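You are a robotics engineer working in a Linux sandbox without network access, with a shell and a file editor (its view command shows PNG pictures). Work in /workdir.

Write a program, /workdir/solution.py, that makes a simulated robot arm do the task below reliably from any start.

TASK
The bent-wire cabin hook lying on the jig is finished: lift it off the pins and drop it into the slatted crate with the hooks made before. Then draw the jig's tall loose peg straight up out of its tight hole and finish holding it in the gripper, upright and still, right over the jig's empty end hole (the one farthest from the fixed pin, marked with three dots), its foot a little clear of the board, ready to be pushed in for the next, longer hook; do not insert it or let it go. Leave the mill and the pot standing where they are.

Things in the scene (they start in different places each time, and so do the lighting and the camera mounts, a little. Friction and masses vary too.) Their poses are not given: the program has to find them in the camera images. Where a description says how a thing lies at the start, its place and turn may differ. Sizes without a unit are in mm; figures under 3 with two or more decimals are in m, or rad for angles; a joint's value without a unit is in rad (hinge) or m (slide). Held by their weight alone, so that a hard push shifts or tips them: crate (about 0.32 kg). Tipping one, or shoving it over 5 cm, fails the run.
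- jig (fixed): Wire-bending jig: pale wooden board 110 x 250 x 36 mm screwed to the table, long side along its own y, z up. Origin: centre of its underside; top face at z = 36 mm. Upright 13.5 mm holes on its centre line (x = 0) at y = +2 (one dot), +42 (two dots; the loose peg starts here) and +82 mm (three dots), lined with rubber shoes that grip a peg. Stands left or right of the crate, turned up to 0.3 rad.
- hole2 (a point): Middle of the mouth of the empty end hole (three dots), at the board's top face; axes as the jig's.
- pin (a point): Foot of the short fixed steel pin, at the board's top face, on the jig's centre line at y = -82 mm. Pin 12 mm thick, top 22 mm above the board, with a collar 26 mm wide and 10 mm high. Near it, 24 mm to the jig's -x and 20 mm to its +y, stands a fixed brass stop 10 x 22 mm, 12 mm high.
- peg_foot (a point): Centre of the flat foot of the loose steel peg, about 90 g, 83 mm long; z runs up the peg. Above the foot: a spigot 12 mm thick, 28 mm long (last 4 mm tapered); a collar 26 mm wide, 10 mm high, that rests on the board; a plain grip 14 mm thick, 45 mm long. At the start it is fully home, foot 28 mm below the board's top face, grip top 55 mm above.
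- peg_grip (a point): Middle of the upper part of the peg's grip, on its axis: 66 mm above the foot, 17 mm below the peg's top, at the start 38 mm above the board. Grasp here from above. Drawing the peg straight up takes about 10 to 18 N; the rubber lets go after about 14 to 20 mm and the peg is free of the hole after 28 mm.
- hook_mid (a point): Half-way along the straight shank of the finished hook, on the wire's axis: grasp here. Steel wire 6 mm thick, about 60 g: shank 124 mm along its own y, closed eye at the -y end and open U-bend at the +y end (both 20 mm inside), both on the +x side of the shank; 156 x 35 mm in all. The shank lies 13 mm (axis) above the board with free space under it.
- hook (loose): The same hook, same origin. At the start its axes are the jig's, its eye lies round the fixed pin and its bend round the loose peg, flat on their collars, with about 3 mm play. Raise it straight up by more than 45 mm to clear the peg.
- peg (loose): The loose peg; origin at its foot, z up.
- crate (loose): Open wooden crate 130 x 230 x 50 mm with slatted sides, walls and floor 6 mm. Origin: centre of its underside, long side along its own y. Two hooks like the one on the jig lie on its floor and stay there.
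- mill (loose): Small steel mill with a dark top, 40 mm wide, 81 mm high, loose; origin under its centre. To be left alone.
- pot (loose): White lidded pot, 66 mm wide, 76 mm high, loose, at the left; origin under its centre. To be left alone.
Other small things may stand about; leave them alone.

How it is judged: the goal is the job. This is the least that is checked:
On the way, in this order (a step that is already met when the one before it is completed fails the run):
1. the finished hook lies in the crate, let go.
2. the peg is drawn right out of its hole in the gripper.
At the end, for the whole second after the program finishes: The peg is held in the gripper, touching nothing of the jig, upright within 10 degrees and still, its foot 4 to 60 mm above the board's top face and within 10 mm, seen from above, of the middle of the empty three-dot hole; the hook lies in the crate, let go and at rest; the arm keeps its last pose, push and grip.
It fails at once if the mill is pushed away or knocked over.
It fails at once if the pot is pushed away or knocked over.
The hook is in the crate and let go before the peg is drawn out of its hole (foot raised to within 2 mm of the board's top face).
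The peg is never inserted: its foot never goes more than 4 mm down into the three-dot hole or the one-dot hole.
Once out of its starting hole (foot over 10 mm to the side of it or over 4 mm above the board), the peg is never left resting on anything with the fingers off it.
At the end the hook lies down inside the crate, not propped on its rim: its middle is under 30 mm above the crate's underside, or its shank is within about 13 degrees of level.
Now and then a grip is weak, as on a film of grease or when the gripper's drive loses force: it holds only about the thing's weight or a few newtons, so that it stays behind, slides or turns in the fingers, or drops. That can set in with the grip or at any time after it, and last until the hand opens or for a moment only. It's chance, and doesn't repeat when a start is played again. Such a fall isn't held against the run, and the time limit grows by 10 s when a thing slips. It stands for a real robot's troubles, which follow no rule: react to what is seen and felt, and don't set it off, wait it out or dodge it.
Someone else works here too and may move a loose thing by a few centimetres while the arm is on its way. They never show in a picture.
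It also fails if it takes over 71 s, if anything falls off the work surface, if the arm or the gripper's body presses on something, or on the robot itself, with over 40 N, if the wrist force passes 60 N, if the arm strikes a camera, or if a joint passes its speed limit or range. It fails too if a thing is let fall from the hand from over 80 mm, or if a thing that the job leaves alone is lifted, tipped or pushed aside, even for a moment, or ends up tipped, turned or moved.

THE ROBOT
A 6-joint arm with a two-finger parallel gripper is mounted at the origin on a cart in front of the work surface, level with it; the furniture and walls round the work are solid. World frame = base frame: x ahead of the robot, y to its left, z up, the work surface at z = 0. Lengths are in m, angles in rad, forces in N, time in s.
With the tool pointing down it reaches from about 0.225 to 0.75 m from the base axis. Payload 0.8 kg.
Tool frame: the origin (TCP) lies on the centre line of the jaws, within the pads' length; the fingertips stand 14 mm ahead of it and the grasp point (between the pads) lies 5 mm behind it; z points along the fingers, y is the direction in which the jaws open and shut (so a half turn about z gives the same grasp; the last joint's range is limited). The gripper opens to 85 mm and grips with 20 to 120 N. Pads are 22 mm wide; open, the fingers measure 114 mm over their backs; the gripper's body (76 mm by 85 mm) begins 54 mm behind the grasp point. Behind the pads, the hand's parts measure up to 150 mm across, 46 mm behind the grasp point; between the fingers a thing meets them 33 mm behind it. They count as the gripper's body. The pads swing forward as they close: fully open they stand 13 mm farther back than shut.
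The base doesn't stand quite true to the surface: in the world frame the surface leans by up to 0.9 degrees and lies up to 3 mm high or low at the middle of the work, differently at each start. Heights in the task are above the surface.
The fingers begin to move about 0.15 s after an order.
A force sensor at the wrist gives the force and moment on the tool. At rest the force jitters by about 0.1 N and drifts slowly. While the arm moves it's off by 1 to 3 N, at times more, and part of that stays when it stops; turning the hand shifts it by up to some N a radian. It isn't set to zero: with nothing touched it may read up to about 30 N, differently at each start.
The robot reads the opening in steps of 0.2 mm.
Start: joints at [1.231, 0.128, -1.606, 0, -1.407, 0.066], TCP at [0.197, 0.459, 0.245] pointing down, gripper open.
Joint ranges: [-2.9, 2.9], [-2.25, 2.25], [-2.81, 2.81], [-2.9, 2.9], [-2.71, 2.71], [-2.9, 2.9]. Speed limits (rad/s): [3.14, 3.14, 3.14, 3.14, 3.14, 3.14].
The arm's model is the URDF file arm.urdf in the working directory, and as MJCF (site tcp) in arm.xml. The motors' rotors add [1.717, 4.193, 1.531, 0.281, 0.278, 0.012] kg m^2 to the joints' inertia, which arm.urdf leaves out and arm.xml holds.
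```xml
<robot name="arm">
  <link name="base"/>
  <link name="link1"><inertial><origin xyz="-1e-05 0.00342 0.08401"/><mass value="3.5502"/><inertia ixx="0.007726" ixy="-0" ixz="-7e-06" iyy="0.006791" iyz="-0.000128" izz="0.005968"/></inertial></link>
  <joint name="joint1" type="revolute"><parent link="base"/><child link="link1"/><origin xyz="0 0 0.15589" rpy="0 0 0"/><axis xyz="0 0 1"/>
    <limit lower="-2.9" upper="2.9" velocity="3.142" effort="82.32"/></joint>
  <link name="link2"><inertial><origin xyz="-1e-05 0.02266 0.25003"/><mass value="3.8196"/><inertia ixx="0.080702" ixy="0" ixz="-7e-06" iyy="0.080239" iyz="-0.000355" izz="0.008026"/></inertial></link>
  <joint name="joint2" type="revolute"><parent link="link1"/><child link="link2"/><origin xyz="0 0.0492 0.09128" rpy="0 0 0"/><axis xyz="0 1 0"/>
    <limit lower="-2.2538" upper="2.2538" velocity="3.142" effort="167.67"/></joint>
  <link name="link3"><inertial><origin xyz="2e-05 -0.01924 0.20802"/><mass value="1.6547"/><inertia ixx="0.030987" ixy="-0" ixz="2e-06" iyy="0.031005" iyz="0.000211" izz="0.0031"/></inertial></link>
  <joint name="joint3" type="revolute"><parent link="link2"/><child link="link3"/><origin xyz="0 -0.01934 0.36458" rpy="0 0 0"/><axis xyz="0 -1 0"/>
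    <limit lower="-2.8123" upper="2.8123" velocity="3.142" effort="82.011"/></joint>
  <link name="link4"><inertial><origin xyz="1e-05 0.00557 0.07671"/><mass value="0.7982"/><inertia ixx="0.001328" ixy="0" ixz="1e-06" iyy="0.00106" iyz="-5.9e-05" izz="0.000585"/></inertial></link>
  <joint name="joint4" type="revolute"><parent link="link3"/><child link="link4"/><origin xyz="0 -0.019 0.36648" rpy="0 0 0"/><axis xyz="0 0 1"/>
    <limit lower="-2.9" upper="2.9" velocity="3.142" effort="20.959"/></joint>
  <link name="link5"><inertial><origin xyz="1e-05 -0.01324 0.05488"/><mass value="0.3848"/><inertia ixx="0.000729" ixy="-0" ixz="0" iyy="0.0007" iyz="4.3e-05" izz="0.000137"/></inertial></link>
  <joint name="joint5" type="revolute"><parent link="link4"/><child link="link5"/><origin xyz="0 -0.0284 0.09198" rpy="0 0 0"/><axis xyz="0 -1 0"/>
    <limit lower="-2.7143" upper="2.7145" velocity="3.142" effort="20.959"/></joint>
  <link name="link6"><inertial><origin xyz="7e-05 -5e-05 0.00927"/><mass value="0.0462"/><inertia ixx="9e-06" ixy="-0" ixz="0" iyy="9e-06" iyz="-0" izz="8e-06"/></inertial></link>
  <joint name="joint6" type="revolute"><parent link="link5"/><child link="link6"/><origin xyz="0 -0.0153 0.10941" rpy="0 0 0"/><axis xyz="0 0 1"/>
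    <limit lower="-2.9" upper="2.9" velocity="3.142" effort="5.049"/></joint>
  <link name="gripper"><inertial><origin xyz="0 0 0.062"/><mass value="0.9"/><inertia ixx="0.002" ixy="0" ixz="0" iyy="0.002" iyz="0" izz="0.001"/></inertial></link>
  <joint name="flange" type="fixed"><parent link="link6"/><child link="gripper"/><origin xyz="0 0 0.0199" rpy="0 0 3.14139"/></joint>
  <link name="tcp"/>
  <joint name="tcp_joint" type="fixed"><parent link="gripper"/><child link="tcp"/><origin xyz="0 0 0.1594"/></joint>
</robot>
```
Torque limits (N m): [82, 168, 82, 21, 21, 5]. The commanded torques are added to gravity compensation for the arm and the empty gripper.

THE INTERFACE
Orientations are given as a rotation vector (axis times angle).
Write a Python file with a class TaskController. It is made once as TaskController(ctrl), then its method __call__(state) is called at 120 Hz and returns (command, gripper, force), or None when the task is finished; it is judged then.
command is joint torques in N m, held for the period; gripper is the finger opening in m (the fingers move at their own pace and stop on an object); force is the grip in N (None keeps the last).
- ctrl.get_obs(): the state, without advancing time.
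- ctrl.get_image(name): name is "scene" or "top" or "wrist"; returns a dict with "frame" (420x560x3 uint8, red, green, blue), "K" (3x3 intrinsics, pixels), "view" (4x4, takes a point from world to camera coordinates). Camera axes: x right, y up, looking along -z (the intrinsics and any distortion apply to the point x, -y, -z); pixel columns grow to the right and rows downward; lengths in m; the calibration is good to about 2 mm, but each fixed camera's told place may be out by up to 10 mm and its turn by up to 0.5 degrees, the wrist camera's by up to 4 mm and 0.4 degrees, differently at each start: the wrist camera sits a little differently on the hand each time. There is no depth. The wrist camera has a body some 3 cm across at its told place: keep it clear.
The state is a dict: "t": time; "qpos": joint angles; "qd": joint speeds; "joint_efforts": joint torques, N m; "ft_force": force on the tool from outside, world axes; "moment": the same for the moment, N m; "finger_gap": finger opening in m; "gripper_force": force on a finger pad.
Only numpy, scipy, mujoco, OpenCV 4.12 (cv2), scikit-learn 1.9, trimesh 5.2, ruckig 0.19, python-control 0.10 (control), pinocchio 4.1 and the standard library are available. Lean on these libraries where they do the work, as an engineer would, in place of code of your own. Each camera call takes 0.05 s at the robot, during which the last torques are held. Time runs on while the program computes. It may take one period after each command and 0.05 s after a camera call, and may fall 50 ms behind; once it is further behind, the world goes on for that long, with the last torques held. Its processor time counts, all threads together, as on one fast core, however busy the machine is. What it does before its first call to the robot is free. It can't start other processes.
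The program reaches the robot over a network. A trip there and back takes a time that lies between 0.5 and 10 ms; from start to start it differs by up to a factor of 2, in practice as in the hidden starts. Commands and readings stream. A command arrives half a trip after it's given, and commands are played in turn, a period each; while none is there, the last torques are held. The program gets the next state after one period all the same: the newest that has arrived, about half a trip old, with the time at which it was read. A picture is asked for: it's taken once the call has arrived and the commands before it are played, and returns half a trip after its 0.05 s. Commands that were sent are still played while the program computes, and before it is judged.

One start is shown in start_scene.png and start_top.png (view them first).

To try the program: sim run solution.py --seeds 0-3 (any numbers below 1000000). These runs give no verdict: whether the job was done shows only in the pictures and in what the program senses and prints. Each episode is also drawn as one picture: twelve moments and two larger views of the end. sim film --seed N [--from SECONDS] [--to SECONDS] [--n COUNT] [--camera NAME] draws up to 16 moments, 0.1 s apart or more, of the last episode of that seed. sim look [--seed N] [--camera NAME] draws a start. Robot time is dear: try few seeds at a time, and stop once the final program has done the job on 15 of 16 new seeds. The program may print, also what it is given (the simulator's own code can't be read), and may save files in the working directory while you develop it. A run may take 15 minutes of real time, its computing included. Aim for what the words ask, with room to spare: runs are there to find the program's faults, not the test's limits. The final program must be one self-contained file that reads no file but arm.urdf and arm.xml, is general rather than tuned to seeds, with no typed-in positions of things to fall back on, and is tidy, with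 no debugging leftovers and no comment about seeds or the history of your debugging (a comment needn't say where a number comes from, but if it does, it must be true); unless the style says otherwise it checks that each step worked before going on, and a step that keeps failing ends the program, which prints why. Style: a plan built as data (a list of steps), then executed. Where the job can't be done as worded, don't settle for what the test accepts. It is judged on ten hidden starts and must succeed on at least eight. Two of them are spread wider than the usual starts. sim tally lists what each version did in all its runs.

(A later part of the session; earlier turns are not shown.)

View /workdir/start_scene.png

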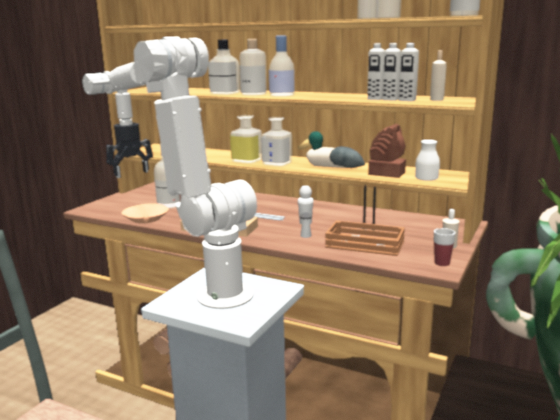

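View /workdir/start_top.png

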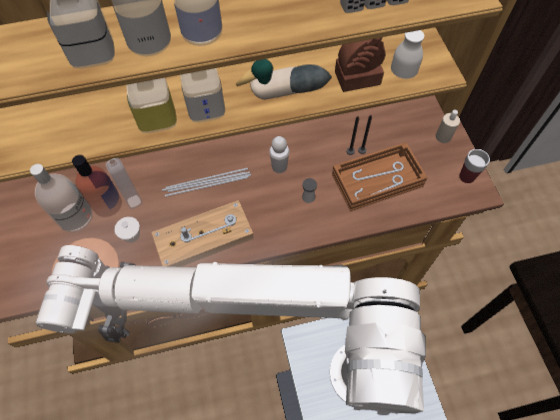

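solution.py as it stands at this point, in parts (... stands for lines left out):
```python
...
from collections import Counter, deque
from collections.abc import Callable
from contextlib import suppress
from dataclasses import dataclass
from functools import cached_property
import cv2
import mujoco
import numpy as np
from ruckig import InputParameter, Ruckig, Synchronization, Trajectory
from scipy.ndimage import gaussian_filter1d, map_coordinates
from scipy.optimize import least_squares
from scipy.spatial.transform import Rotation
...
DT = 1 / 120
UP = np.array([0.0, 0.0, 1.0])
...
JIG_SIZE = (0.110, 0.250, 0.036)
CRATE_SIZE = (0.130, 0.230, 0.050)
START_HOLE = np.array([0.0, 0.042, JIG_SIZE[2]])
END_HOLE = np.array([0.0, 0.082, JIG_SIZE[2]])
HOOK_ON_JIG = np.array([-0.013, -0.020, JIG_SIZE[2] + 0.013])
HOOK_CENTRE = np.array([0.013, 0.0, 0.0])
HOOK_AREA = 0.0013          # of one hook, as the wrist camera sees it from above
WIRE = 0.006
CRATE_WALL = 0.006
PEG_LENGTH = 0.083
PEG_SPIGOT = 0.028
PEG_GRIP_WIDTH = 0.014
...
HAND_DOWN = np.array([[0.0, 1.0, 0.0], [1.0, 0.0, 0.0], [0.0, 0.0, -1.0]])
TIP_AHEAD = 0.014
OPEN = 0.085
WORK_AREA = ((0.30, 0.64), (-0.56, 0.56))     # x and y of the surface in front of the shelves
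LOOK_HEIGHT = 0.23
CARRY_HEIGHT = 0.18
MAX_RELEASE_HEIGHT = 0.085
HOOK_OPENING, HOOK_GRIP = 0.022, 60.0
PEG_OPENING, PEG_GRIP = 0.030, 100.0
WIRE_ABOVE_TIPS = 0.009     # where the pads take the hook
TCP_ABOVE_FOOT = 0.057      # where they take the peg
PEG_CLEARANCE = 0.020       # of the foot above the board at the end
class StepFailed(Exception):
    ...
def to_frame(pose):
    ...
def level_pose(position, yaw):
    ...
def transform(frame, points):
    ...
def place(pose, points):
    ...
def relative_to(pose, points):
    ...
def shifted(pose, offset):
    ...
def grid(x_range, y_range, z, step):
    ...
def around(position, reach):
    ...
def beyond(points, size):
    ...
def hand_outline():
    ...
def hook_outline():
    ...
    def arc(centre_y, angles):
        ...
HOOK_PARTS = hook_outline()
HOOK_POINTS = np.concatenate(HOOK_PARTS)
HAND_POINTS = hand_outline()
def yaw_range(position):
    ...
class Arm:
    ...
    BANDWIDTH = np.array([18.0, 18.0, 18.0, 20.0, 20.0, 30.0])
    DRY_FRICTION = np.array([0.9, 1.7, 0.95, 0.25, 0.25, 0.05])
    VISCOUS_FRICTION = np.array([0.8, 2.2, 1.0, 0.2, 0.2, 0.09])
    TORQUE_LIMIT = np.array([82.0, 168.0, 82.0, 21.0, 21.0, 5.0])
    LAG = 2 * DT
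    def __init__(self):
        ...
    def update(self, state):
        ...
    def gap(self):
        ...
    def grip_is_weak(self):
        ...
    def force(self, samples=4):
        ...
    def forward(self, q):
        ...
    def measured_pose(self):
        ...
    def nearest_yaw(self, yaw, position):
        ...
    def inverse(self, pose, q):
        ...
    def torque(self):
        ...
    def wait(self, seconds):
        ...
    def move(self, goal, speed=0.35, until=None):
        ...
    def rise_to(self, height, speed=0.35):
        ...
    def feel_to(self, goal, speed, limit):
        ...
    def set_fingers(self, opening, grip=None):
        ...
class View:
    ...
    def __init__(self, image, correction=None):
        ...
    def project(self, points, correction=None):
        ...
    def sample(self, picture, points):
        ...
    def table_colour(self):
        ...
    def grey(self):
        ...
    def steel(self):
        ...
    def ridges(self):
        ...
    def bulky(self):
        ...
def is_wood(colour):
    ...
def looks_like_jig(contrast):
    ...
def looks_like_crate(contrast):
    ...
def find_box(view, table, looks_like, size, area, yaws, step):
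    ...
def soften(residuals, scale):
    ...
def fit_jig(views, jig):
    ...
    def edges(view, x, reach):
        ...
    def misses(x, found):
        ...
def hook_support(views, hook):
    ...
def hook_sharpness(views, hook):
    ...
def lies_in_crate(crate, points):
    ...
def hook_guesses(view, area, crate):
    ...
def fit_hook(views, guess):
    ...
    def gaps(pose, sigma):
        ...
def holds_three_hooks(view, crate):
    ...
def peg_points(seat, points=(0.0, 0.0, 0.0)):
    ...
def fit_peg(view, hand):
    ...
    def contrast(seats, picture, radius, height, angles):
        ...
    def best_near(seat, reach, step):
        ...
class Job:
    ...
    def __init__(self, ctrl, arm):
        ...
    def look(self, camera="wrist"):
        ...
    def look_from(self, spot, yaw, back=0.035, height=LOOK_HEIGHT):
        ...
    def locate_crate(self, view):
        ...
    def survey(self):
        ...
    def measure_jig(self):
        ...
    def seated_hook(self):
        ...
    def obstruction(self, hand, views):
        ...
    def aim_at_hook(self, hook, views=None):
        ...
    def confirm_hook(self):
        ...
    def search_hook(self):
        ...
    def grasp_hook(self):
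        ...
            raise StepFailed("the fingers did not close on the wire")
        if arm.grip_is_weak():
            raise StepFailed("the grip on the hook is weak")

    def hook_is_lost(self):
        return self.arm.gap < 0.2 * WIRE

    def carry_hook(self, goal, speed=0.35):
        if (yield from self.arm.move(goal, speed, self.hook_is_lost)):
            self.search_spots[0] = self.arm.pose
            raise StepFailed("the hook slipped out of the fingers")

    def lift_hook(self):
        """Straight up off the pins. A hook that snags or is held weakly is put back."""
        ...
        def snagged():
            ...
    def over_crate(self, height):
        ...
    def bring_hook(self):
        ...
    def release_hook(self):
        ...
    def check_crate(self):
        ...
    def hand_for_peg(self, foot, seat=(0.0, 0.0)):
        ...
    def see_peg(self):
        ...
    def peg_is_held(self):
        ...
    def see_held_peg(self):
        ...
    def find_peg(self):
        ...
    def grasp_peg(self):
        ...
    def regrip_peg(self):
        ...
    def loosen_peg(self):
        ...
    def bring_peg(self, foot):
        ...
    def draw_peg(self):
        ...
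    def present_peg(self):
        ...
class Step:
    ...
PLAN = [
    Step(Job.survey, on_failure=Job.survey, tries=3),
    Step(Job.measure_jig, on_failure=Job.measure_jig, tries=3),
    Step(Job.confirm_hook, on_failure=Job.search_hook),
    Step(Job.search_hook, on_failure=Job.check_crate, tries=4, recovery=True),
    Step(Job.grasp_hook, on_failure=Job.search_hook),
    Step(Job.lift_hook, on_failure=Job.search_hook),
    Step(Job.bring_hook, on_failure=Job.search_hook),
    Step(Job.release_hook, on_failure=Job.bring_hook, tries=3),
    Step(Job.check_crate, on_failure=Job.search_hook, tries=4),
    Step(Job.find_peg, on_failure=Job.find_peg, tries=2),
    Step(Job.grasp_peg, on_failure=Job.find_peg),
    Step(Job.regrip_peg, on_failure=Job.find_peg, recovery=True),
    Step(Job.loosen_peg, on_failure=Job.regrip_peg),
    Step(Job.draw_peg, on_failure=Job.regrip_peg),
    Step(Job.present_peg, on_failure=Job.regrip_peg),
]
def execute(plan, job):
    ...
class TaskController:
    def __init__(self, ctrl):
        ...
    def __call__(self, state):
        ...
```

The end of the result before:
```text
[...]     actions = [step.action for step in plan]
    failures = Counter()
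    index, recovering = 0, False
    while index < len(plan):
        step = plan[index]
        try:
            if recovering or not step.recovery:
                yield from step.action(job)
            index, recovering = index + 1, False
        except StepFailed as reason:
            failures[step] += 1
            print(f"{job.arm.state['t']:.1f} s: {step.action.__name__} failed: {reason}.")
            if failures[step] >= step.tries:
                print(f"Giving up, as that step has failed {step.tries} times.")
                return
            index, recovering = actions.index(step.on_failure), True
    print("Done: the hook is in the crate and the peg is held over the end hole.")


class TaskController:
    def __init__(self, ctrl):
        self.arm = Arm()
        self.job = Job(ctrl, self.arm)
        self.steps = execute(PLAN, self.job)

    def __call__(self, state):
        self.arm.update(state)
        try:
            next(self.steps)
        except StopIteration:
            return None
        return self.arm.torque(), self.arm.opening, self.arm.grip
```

```bash
cd /workdir; python - <<'E'
exec(open('dev/ed.py').read())
rep("def carry_hook(self, goal, speed=0.35):\n        if (yield from self.arm.move(goal, speed, self.hook_is_lost)):","def carry_hook(self, goal):\n        if (yield from self.arm.move(goal, until=self.hook_is_lost)):")
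save()
from solution import *
a=Arm();r=np.random.default_rng(0);bad=0
for i in range(20000):
    a.pose=r.normal(size=6)*[.5,.3,.2,2,.01,.01];g=a.pose+r.normal(size=6)*10.**r.integers(-17,0,6)*(r.random(6)<.7)
    try: next(a.move(g,r.choice([.025,.06,.35])),None)
    except Exception as e: bad+=1;err=e
print('ruckig failures',bad)
E
sed -n 368,605p solution.py
```

```text
ruckig failures 0
        paleness = view.sample(view.rgb[..., 1], rays)
        drop = -gaussian_filter1d(paleness, 2, axis=1, order=1)
        drop = np.nan_to_num(drop) * is_wood(colour)
        at = drop.argmax(axis=1)
        seen = (drop.max(axis=1) > 1.5) & (at > 1) & (at < len(offsets) - 2)
        tangent = (view.project(place(x[:6], points + 0.001 * np.cross(normals, UP)))
                   - view.project(place(x[:6], points)))
        across = tangent[:, ::-1] * [1, -1] / np.linalg.norm(tangent, axis=1, keepdims=True)
        return view, points[seen], view.project(rays[np.arange(len(at)), at])[seen], across[seen]

    def misses(x, found):
        board, correction = to_frame(x[:6]), to_frame(x[6:])
        return np.concatenate([
            ((view.project(transform(board, model), correction) - pixels) * across).sum(axis=1)
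            for view, model, pixels, across in found])

    x = np.r_[jig, np.zeros(6)]
    for reach, scale in ((0.016, 5.0), (0.008, 1.5), (0.004, 0.6)):
        found = [edges(view, x, reach) for view in views]
        x = least_squares(lambda x: np.r_[soften(misses(x, found), scale), x / prior],
                          x, x_scale=0.01, max_nfev=8).x
        yield
    agreement = np.sum(abs(misses(x, found)) < 1) / (len(views) * len(points))
    return x[:6], to_frame(x[6:]), agreement


def hook_support(views, hook):
    """The share of the hook's worst-seen part that shows as steel at the given pose."""
    return min(np.nan_to_num(view.sample(view.steel, place(hook, part)[None])).mean()
               for view in views for part in HOOK_PARTS)


def hook_sharpness(views, hook):
    """How well the wire's axis, at the given pose, follows thin lines of steel."""
    return np.mean([np.nan_to_num(view.sample(view.ridges, place(hook, HOOK_POINTS)[None])) for view in views])


def lies_in_crate(crate, points):
    """Whether a hook's points are all within the walls, or centred there and below the rim."""
    local = relative_to(crate, points)
    inside = beyond(local, CRATE_SIZE) < -CRATE_WALL
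    return inside.all() or (inside.mean() > 0.5 and local[:, 2].max() < CRATE_SIZE[2] - WIRE)


def hook_guesses(view, area, crate):
    """A few distinct level poses, not within the crate, at which a hook matches the picture."""
    step, radius = 0.0025, 35
    layers = []
    for height in (0.005, 0.045):
        points = grid(*area, height, step)
        layers.append((points, cv2.GaussianBlur(np.nan_to_num(view.sample(view.ridges, points)), (0, 0), 0.8)))
    guesses = []
    for yaw in np.arange(0, 2 * np.pi, np.pi / 30):
        for pitch in (0, np.pi):
            outline = place([0, 0, 0, yaw, 0, pitch], HOOK_POINTS)
            kernel = np.zeros((2 * radius + 1,) * 2, np.float32)
            kernel[tuple(np.round(outline[:, :2].T / step).astype(int) + radius)] = 1
            for points, ridges in layers:
                scores = cv2.filter2D(ridges, -1, kernel, borderType=cv2.BORDER_CONSTANT)
                for _ in range(3):
                    cell = np.unravel_index(scores.argmax(), scores.shape)
                    if not lies_in_crate(crate, points[cell] + outline):
                        guesses.append((scores[cell], np.r_[points[cell], yaw, 0, pitch]))
                        break
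                    cv2.circle(scores, (int(cell[1]), int(cell[0])), 10, 0, -1)
            yield
    kept = []
    for _, pose in sorted(guesses, key=lambda guess: -guess[0]):
        outline = place(pose, HOOK_POINTS)[:, :2]
        if all(np.linalg.norm(outline - other, axis=1).mean() > 0.012 for _, other in kept):
            kept.append((pose, outline))
        if len(kept) == 6:
            break
    return [pose for pose, _ in kept]


def fit_hook(views, guess):
    """Refine a guess from the first view to the pose in space that matches the steel in all."""
    blurred = {sigma: [cv2.GaussianBlur(view.steel, (0, 0), sigma) for view in views] for sigma in (4, 1.5)}

    def gaps(pose, sigma):
        points = place(pose, HOOK_POINTS)
        seen = [map_coordinates(picture, view.project(points).T[::-1], order=1)
                for view, picture in zip(views, blurred[sigma])]
        on_wire = min(1.0, 2.2 / sigma)
        return np.r_[np.maximum(1 - np.concatenate(seen) / on_wire, 0), 0.3 * np.sin(pose[4:])]

    eye = np.linalg.inv(views[0].correction @ views[0].told)[:3, 3]
    ray = (guess[:3] - eye) / (guess[2] - eye[2])
    starts = [shifted(guess, ray * (z - guess[2])) + [0, 0, 0, 0, roll, 0]
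              for z in np.arange(0.0, 0.07, 0.007) for roll in (-0.4, -0.2, 0.0, 0.2, 0.4)]
    pose = min(starts, key=lambda start: np.sum(gaps(start, 4) ** 2))
    for sigma in blurred:
        yield
        pose = least_squares(gaps, pose, args=(sigma,), x_scale=[0.002] * 3 + [0.03, 0.05, 0.15],
                             max_nfev=15).x
    return pose


def holds_three_hooks(view, crate):
    """Whether the crate's floor shows clearly more steel than two hooks, and its rim none."""
    step = 0.001
    cells = grid(*around((0, 0), CRATE_SIZE[1] / 2), 0.0, step)
    margin = beyond(cells, CRATE_SIZE)
    floor = np.nan_to_num(view.sample(view.steel * view.rgb[..., 2], place(crate, cells + 0.012 * UP)))
    floor = floor[margin < -CRATE_WALL]
    rim = view.sample(view.steel, place(crate, cells + CRATE_SIZE[2] * UP))[abs(margin + 0.005) < 0.002]
    hooks = np.sum(floor > 0.6 * np.percentile(floor, 97)) * step**2 / HOOK_AREA
    return hooks > 2.25 and np.sum(rim > 0.8) * step**2 < 0.3 * WIRE**2


def peg_points(seat, points=(0.0, 0.0, 0.0)):
    """Points (x, y, z) of the peg, by default its foot, in the hand's frame.

    The seat is how the peg sits in the hand: (slide down the fingers, tilt about the jaws' axis).
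    """
    slide, tilt = seat
    x, y, z = points
    z = z - TCP_ABOVE_FOOT - slide
    return np.stack(np.broadcast_arrays(x, y * np.cos(tilt) - z * np.sin(tilt),
                                        y * np.sin(tilt) + z * np.cos(tilt)), axis=-1)


def fit_peg(view, hand):
    """The peg's seat and a score up to 1, from its bright top and its collar's outline against the board."""
    shine = view.steel * view.rgb[..., 2]
    axis = place(hand, np.linspace(-0.11, 0.026, 70)[None, :, None] * UP)
    brightest = np.nanmax(view.sample(cv2.GaussianBlur(shine, (0, 0), 2), axis))
    bright = cv2.GaussianBlur(np.clip((shine / (brightest + 1) - 0.45) / 0.4, 0, 1), (0, 0), 1)
    beside_spigot = np.linspace(0.3, 0.9, 7)
    rims = ((bright, 0.007, PEG_LENGTH, np.linspace(0, 2 * np.pi, 20, endpoint=False)),
            (cv2.GaussianBlur(view.grey, (0, 0), 1), 0.012, PEG_SPIGOT, np.r_[-beside_spigot, beside_spigot]))

    def contrast(seats, picture, radius, height, angles):
        inner, outer = (place(hand, peg_points(seats, (r * np.sin(angles), r * np.cos(angles), height)))
                        for r in (radius - 0.0009, radius + 0.0009))
        return np.nan_to_num(view.sample(picture, inner) - view.sample(picture, outer)).mean(axis=1)

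    def best_near(seat, reach, step):
        axes = [np.arange(c - r, c + r, s) for c, r, s in zip(seat, reach, step)]
        seats = np.reshape(np.meshgrid(*axes), (2, -1, 1))
        scores = np.mean([contrast(seats, *rim) for rim in rims], axis=0)
        return seats[:, scores.argmax(), 0], scores.max()

    rough, _ = best_near((0.04, 0.0), (0.052, 0.45), (0.002, 0.025))
    return best_near(rough, (0.005, 0.09), (0.0005, 0.006))


# ---------------------------------------------------------------- the job

class Job:
    """The plan's steps, and what they have found out so far."""

    def __init__(self, ctrl, arm):
        self.ctrl, self.arm = ctrl, arm
        self.camera_correction = np.eye(4)
        self.table = None                   # the table's colour in the wrist camera
        self.jig = self.crate = None        # poses
        self.jig_views = []
        self.hook_grasp = None              # the hand's pose for taking the hook
        self.hook_in_hand = None            # frame
        self.search_spots = deque()         # where to look for a lost hook, likeliest first
        self.peg_foot = None                # in the jig's frame
        self.peg_seat = np.zeros(2)         # see peg_points

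    # ------------------------------------------------------------ looking

    def look(self, camera="wrist"):
        yield from self.arm.wait(0.12)
        view = View(self.ctrl.get_image(camera), self.camera_correction if camera == "wrist" else None)
        yield
        return view

    def look_from(self, spot, yaw, back=0.035, height=LOOK_HEIGHT):
        """A picture from above a spot, with the hand set back so that the camera faces it."""
        position = np.r_[spot[:2] + back * np.array([np.sin(yaw), -np.cos(yaw)]), height]
        yield from self.arm.rise_to(CARRY_HEIGHT)
        yield from self.arm.move(level_pose(position, np.clip(yaw, *yaw_range(position))))
        return (yield from self.look())

    def locate_crate(self, view):
        """Update the crate's pose, since it may have been moved; returns whether the view shows it."""
        crate, score = yield from find_box(view, self.table, looks_like_crate, CRATE_SIZE,
                                           around(self.crate, 0.2),
                                           self.crate[3] + np.arange(-0.32, 0.33, 0.04), 0.003)
        if score > 0.3:
            self.crate = crate
        return score > 0.3

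    def survey(self):
        view = yield from self.look("top")
        table, yaws = view.table_colour(), np.arange(-0.6, 0.61, 0.06)
        self.jig, jig_score = yield from find_box(view, table, looks_like_jig, JIG_SIZE,
                                                  WORK_AREA, yaws, 0.004)
        self.crate, crate_score = yield from find_box(view, table, looks_like_crate, CRATE_SIZE,
                                                      WORK_AREA, yaws, 0.004)
        if min(jig_score, crate_score) < 0.25:
            yield from self.arm.move(shifted(self.arm.pose, [-0.04, 0, 0]))   # out of the camera's way
            raise StepFailed("the top camera does not show both the jig and the crate")

    def measure_jig(self):
        """Three wrist views, turned against each other so that the camera's own error shows."""
        views = [(yield from self.look_from(self.jig, self.jig[3]))]
        self.table = views[0].table_colour()
        jig, _ = yield from find_box(views[0], self.table, looks_like_jig, JIG_SIZE, around(self.jig, 0.19),
                                     self.jig[3] + np.arange(-0.15, 0.16, 0.03), 0.003)
        views.append((yield from self.look_from(jig, jig[3] - np.pi / 2, height=0.20)))
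        views.append((yield from self.look_from(jig, jig[3] - np.pi, back=0.02, height=0.19)))
        jig, correction, agreement = yield from fit_jig(views, jig)
        if agreement < 0.6:
            raise StepFailed("the board's edges do not fit the pictures")
        for view in views:
            view.correction = correction
        self.jig, self.camera_correction, self.jig_views = jig, correction, views
        self.search_spots = deque([self.jig, (self.jig + self.crate) / 2, self.crate])

    # ------------------------------------------------------------ the hook

    def seated_hook(self):
        return np.r_[place(self.jig, HOOK_ON_JIG), self.jig[3:]]

    def obstruction(self, hand, views):
        """How many of the hand's points would be in the jig, the crate or something seen standing."""
        points = place(hand, HAND_POINTS)
        in_jig, in_crate = relative_to(self.jig, points), relative_to(self.crate, points)
        blocked = np.all([view.sample(view.bulky, points[None])[0] > 0.5 for view in views], axis=0)
        blocked |= (beyond(in_jig, JIG_SIZE) < 0) & (in_jig[:, 2] < JIG_SIZE[2])
        blocked |= (abs(beyond(in_crate, CRATE_SIZE) + 0.003) < 0.006) & (in_crate[:, 2] < CRATE_SIZE[2])
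        blocked |= points[:, 0] > WORK_AREA[0][1]
        return blocked.sum()

    def aim_at_hook(self, hook, views=None):
        """Choose the grasp: the shank's middle or, given views of a fallen hook, the freest place."""
        shank = to_frame(hook)[:3, 1]
        yaw = self.arm.nearest_yaw(np.arctan2(-shank[0], shank[1]), hook)
        grasp = level_pose(hook[:3] + (TIP_AHEAD - WIRE_ABOVE_TIPS) * UP, yaw)
        if views:
            options = [shifted(grasp, 0.011 * step * shank) for step in (0, -1, 1, -2, 2, -3, 3)]
```

```bash
cd /workdir; sim run solution.py --seeds 100-107
```

```text
seed 100: ran (25.93 s)
  peaks (forces smoothed over 0.04 s; joint_speed as a share of its limit): {'wrist_N': 17.5, 'joint_speed': 0.57}
  printed:
    The peg's foot is seen 20 mm above the board, 0.2 mm off the end hole.
    Done: the hook is in the crate and the peg is held over the end hole.
seed 101: ran (27.02 s)
  peaks (forces smoothed over 0.04 s; joint_speed as a share of its limit): {'wrist_N': 17.91, 'joint_speed': 0.55}
  printed:
    The peg's foot is seen 20 mm above the board, 0.1 mm off the end hole.
    Done: the hook is in the crate and the peg is held over the end hole.
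seed 102: ran (25.79 s)
  peaks (forces smoothed over 0.04 s; joint_speed as a share of its limit): {'wrist_N': 15.29, 'joint_speed': 0.56}; upsets: ['crate was moved 26 mm at 10.8 s']
  printed:
    The peg's foot is seen 20 mm above the board, 0.2 mm off the end hole.
    Done: the hook is in the crate and the peg is held over the end hole.
seed 103: ran (26.79 s)
  peaks (forces smoothed over 0.04 s; joint_speed as a share of its limit): {'wrist_N': 14.94, 'joint_speed': 0.55}; upsets: ['crate was moved 18 mm at 12.0 s']
  printed:
    The peg's foot is seen 21 mm above the board, 0.2 mm off the end hole.
    Done: the hook is in the crate and the peg is held over the end hole.
seed 104: ran (25.61 s)
  peaks (forces smoothed over 0.04 s; joint_speed as a share of its limit): {'wrist_N': 17.59, 'joint_speed': 0.56}
  printed:
    The peg's foot is seen 20 mm above the board, 0.2 mm off the end hole.
    Done: the hook is in the crate and the peg is held over the end hole.
seed 105: ran (27.52 s)
  peaks (forces smoothed over 0.04 s; joint_speed as a share of its limit): {'wrist_N': 17.91, 'joint_speed': 0.56}; upsets: ['crate was moved 29 mm at 11.3 s']
  printed:
    22.4 s: loosen_peg failed: the grip on the peg is weak.
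    The peg's foot is seen 20 mm above the board, 0.1 mm off the end hole.
    Done: the hook is in the crate and the peg is held over the end hole.
seed 106: ran (27.14 s)
  peaks (forces smoothed over 0.04 s; joint_speed as a share of its limit): {'wrist_N': 17.73, 'joint_speed': 0.55}
  printed:
    The peg's foot is seen 20 mm above the board, 0.2 mm off the end hole.
    Done: the hook is in the crate and the peg is held over the end hole.
seed 107: ran (26.22 s)
  peaks (forces smoothed over 0.04 s; joint_speed as a share of its limit): {'wrist_N': 15.84, 'joint_speed': 0.57}
  printed:
    The peg's foot is seen 20 mm above the board, 0.1 mm off the end hole.
    Done: the hook is in the crate and the peg is held over the end hole.
seed 100 drawn, picture: /workdir/pics/film_41_100.png
seed 101 drawn, picture: /workdir/pics/film_41_101.png
seed 102 drawn, picture: /workdir/pics/film_41_102.png
seed 103 drawn, picture: /workdir/pics/film_41_103.png
seed 104 drawn, picture: /workdir/pics/film_41_104.png
seed 105 drawn, picture: /workdir/pics/film_41_105.png
seed 106 drawn, picture: /workdir/pics/film_41_106.png
seed 107 drawn, picture: /workdir/pics/film_41_107.png
8 run
```

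```bash
cd /workdir; sim run solution.py --seeds 108-115 | grep -v drawn; python - <<'E'
import cv2,glob,numpy as np
for n,rng in(('a',range(100,108)),('b',range(108,116))):
    T=[]
    for s in rng:
        im=cv2.imread(glob.glob('pics/film_*_%d.png'%s)[0])[675:];t=np.hstack([im[60:380,190:430],cv2.resize(im[120:320,720:1150],None,fx=1.6,fy=1.6)]);cv2.putText(t,str(s),(5,25),0,.8,(0,255,0),2);T.append(t)
    cv2.imwrite('dev/%s.png'%n,np.vstack([np.hstack(T[i:i+2]) for i in range(0,8,2)]))
E
```

View /workdir/dev/a.png

View /workdir/dev/b.png

```text
seed 108: ran (25.95 s)
  peaks (forces smoothed over 0.04 s; joint_speed as a share of its limit): {'wrist_N': 20.78, 'joint_speed': 0.56}; upsets: ['crate was moved 27 mm at 10.9 s']
  printed:
    The peg's foot is seen 20 mm above the board, 0.1 mm off the end hole.
    Done: the hook is in the crate and the peg is held over the end hole.
seed 109: ran (27.24 s)
  peaks (forces smoothed over 0.04 s; joint_speed as a share of its limit): {'wrist_N': 20.39, 'joint_speed': 0.55}
  printed:
    The peg's foot is seen 20 mm above the board, 0.2 mm off the end hole.
    Done: the hook is in the crate and the peg is held over the end hole.
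seed 110: ran (27.05 s)
  peaks (forces smoothed over 0.04 s; joint_speed as a share of its limit): {'wrist_N': 19.88, 'joint_speed': 0.55}
  printed:
    The peg's foot is seen 21 mm above the board, 0.1 mm off the end hole.
    Done: the hook is in the crate and the peg is held over the end hole.
seed 111: ran (26.22 s)
  peaks (forces smoothed over 0.04 s; joint_speed as a share of its limit): {'wrist_N': 15.31, 'joint_speed': 0.57}
  printed:
    The peg's foot is seen 20 mm above the board, 0.3 mm off the end hole.
    Done: the hook is in the crate and the peg is held over the end hole.
seed 112: ran (26.53 s)
  peaks (forces smoothed over 0.04 s; joint_speed as a share of its limit): {'wrist_N': 18.26, 'joint_speed': 0.56}
  printed:
    The peg's foot is seen 20 mm above the board, 0.2 mm off the end hole.
    Done: the hook is in the crate and the peg is held over the end hole.
seed 113: ran (25.84 s)
  peaks (forces smoothed over 0.04 s; joint_speed as a share of its limit): {'wrist_N': 19.02, 'joint_speed': 0.56}
  printed:
    The peg's foot is seen 20 mm above the board, 0.2 mm off the end hole.
    Done: the hook is in the crate and the peg is held over the end hole.
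seed 114: ran (27.15 s)
  peaks (forces smoothed over 0.04 s; joint_speed as a share of its limit): {'wrist_N': 14.79, 'joint_speed': 0.55}
  printed:
    The peg's foot is seen 20 mm above the board, 0.2 mm off the end hole.
    Done: the hook is in the crate and the peg is held over the end hole.
seed 115: ran (26.85 s)
  peaks (forces smoothed over 0.04 s; joint_speed as a share of its limit): {'wrist_N': 18.04, 'joint_speed': 0.56}
  printed:
    The peg's foot is seen 21 mm above the board, 0.1 mm off the end hole.
    Done: the hook is in the crate and the peg is held over the end hole.
8 run
```

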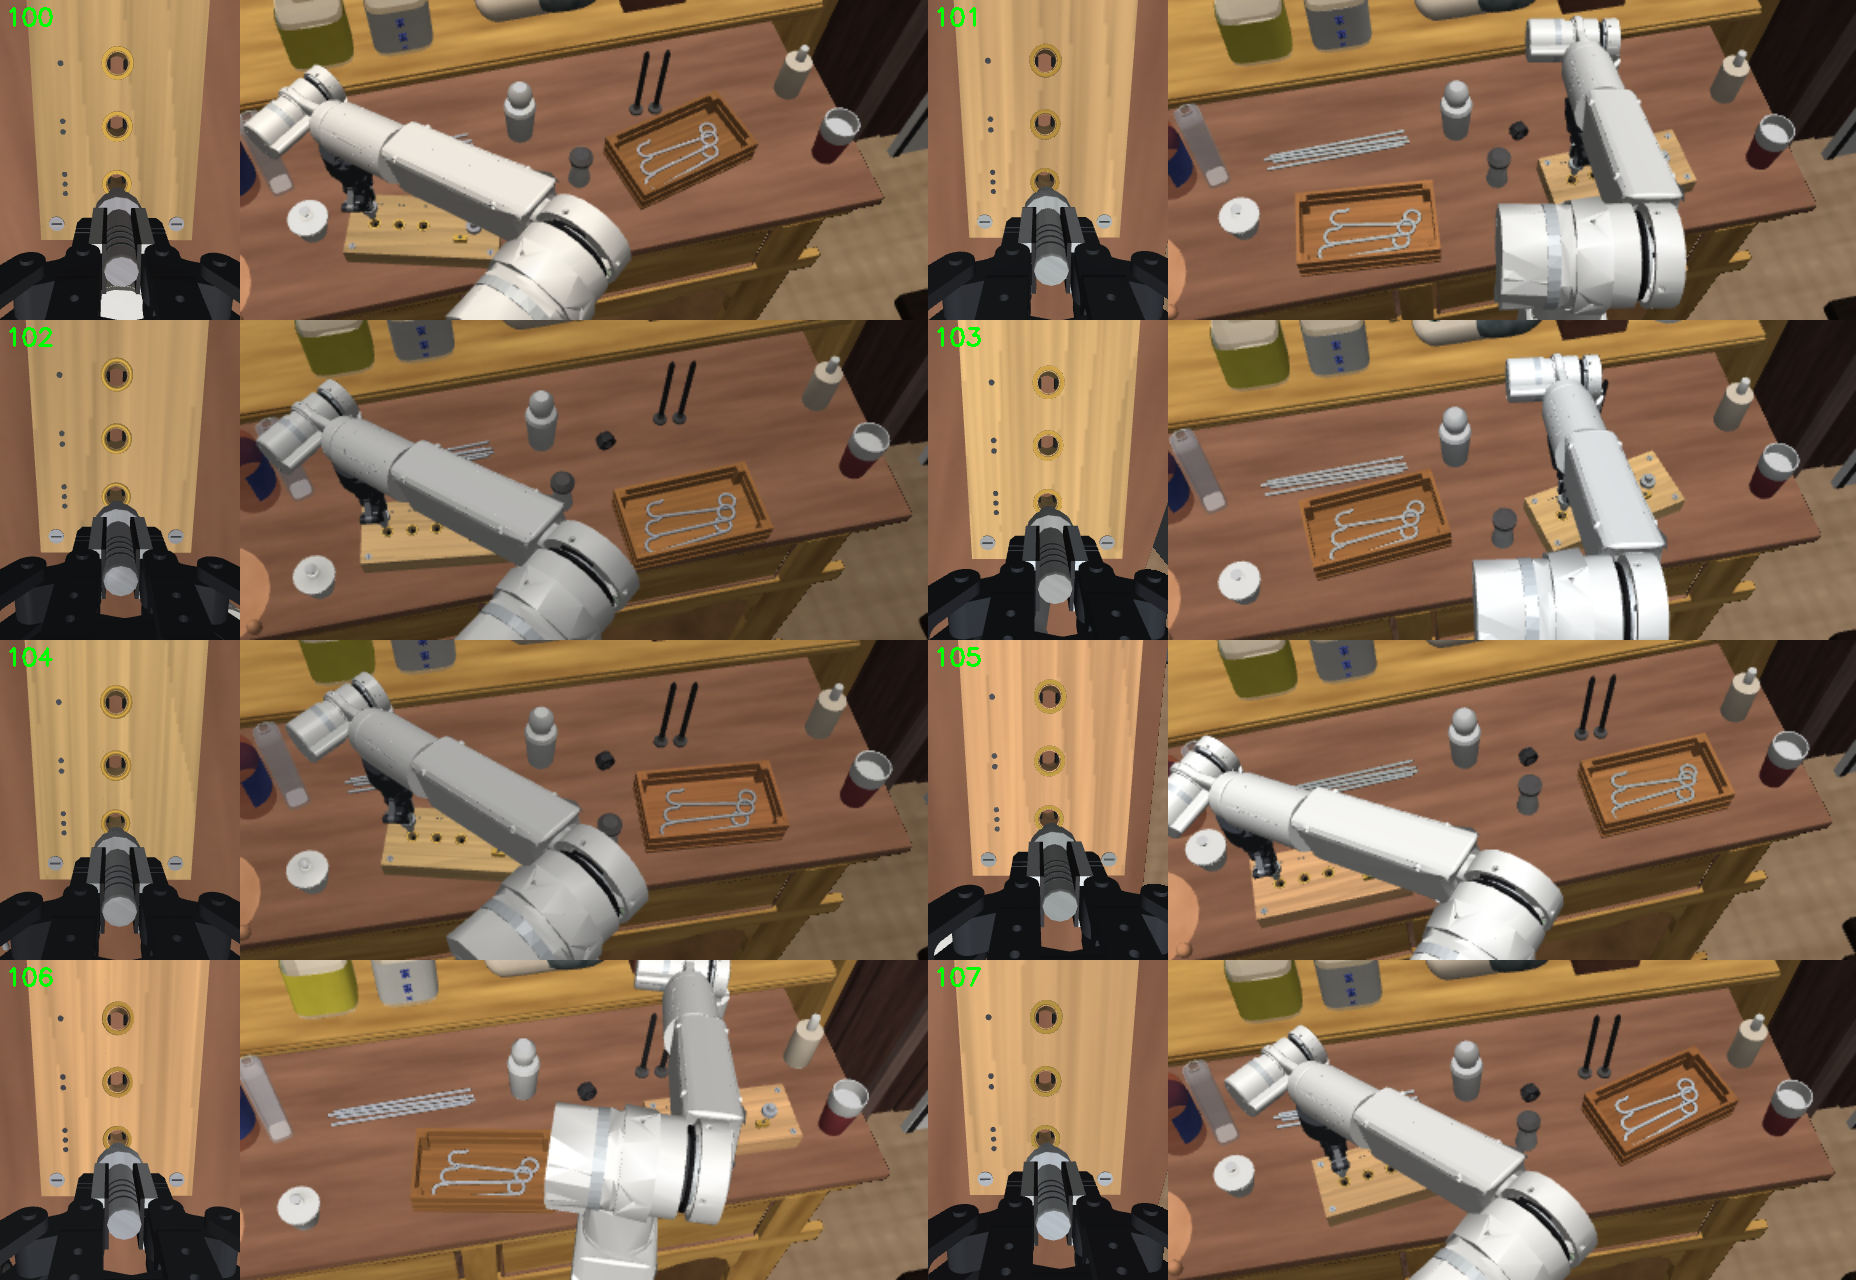

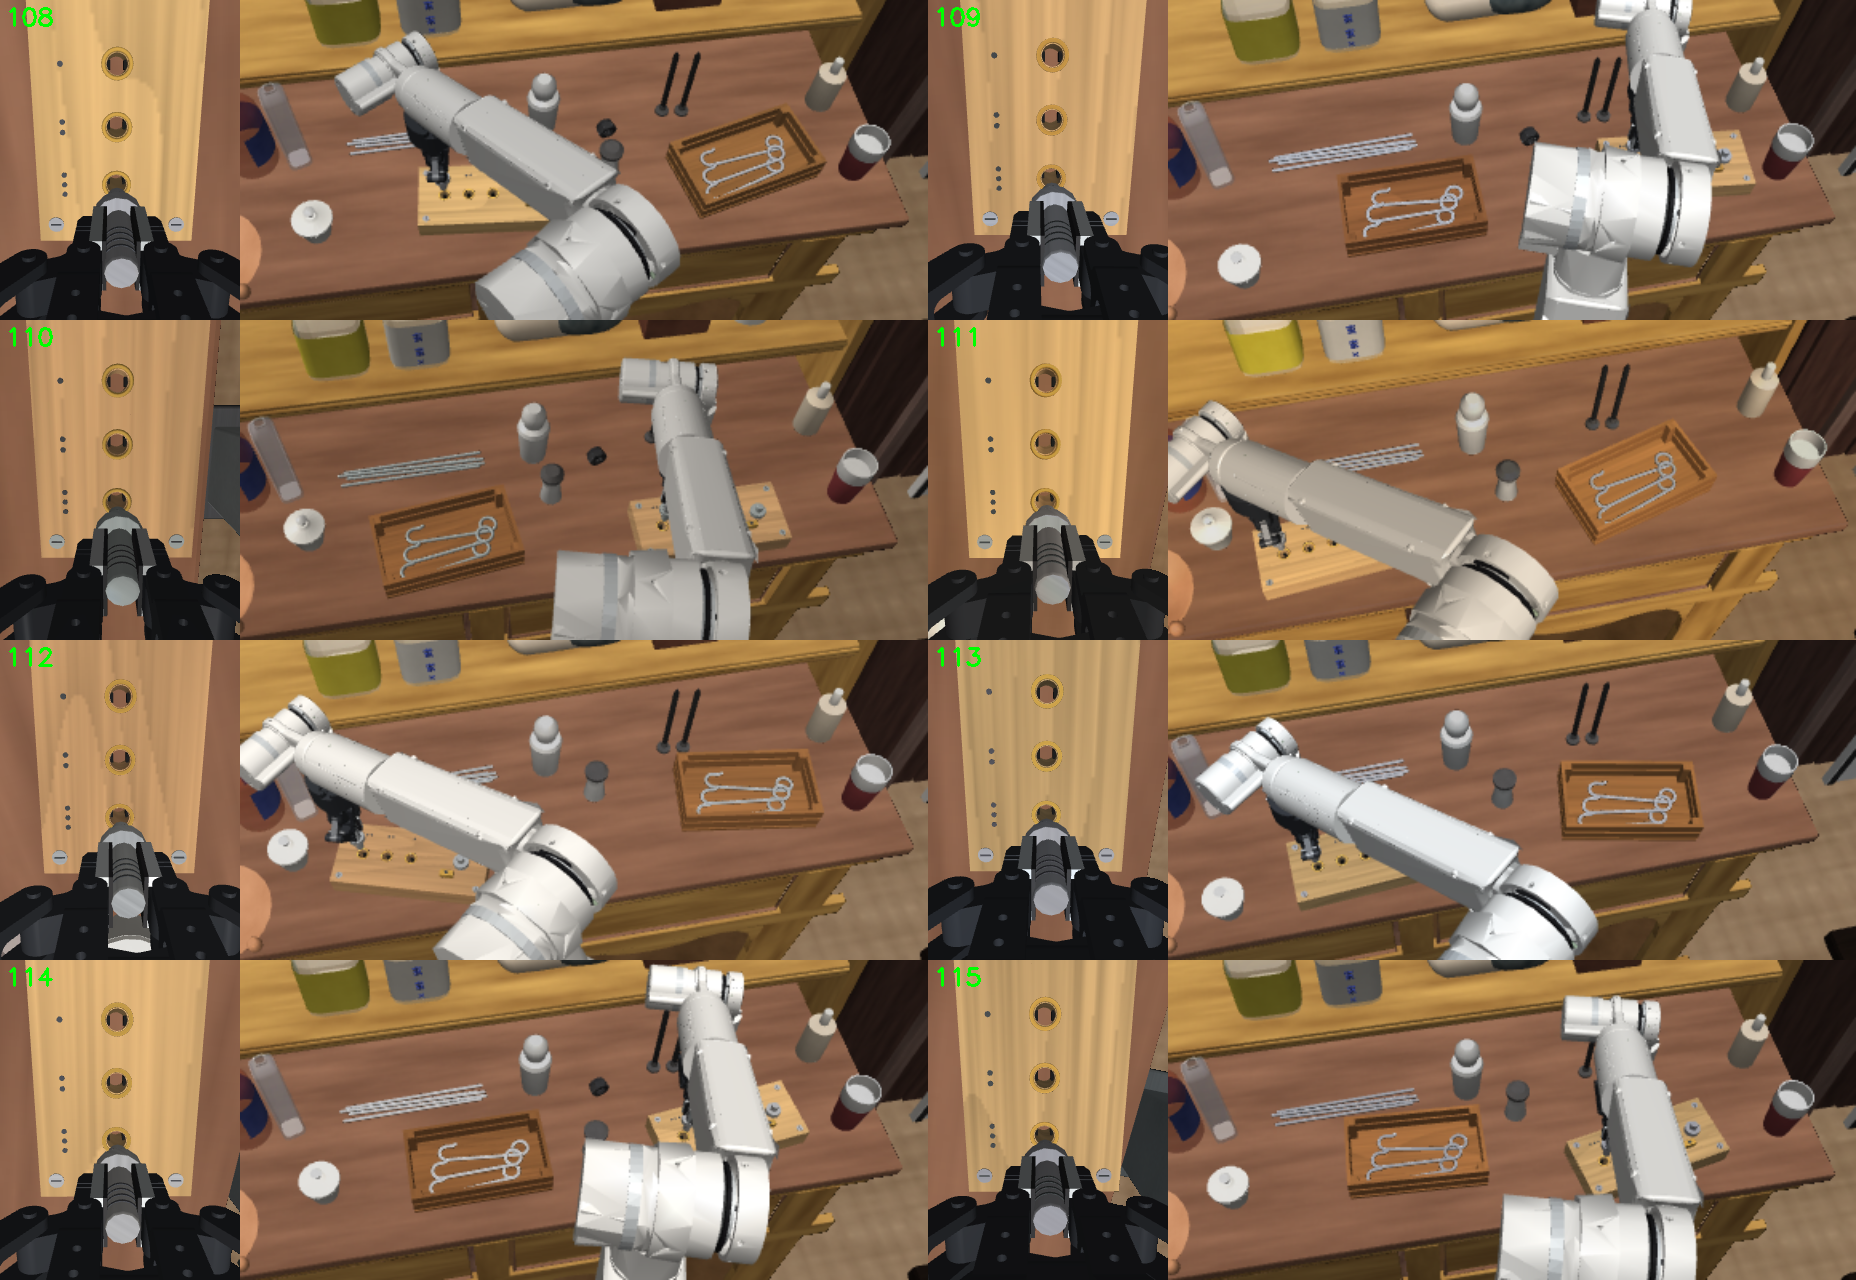

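```bash
cd /workdir; sim tally | tail -30; grep -n -i -E 'seed|DEV|pickle|open\(' solution.py; wc -l solution.py
```

```text
version 1, dev/probe.py: 6 runs, on seeds 0-5; peak wrist force 0 N, highest fall 0 mm, largest shift of a thing to be left alone 0 mm
version 2, dev/collect.py: 3 runs, on seeds 0-2; peak wrist force 2 N, highest fall 0 mm, largest shift of a thing to be left alone 0 mm
version 3, dev/run.py: 4 runs, on seeds 0-3; peak wrist force 22 N, highest fall 6 mm, largest shift of a thing to be left alone 0 mm
version 4, dev/run.py: 8 runs, on seeds 2-9; peak wrist force 21 N, highest fall 10 mm, largest shift of a thing to be left alone 0 mm
version 5, dev/frun.py: 4 runs, on seeds 10-13; peak wrist force 21 N, highest fall 114 mm, largest shift of a thing to be left alone 0 mm
version 6, dev/frun.py: 4 runs, on seeds 14-17; peak wrist force 20 N, highest fall 112 mm, largest shift of a thing to be left alone 0 mm
version 7, dev/frun.py: 4 runs, on seeds 18-21; peak wrist force 21 N, highest fall 101 mm, largest shift of a thing to be left alone 0 mm
version 8, solution.py as it stands: 16 runs, on seeds 100-115; peak wrist force 21 N, highest fall 10 mm, largest shift of a thing to be left alone 0 mm
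907 solution.py
```

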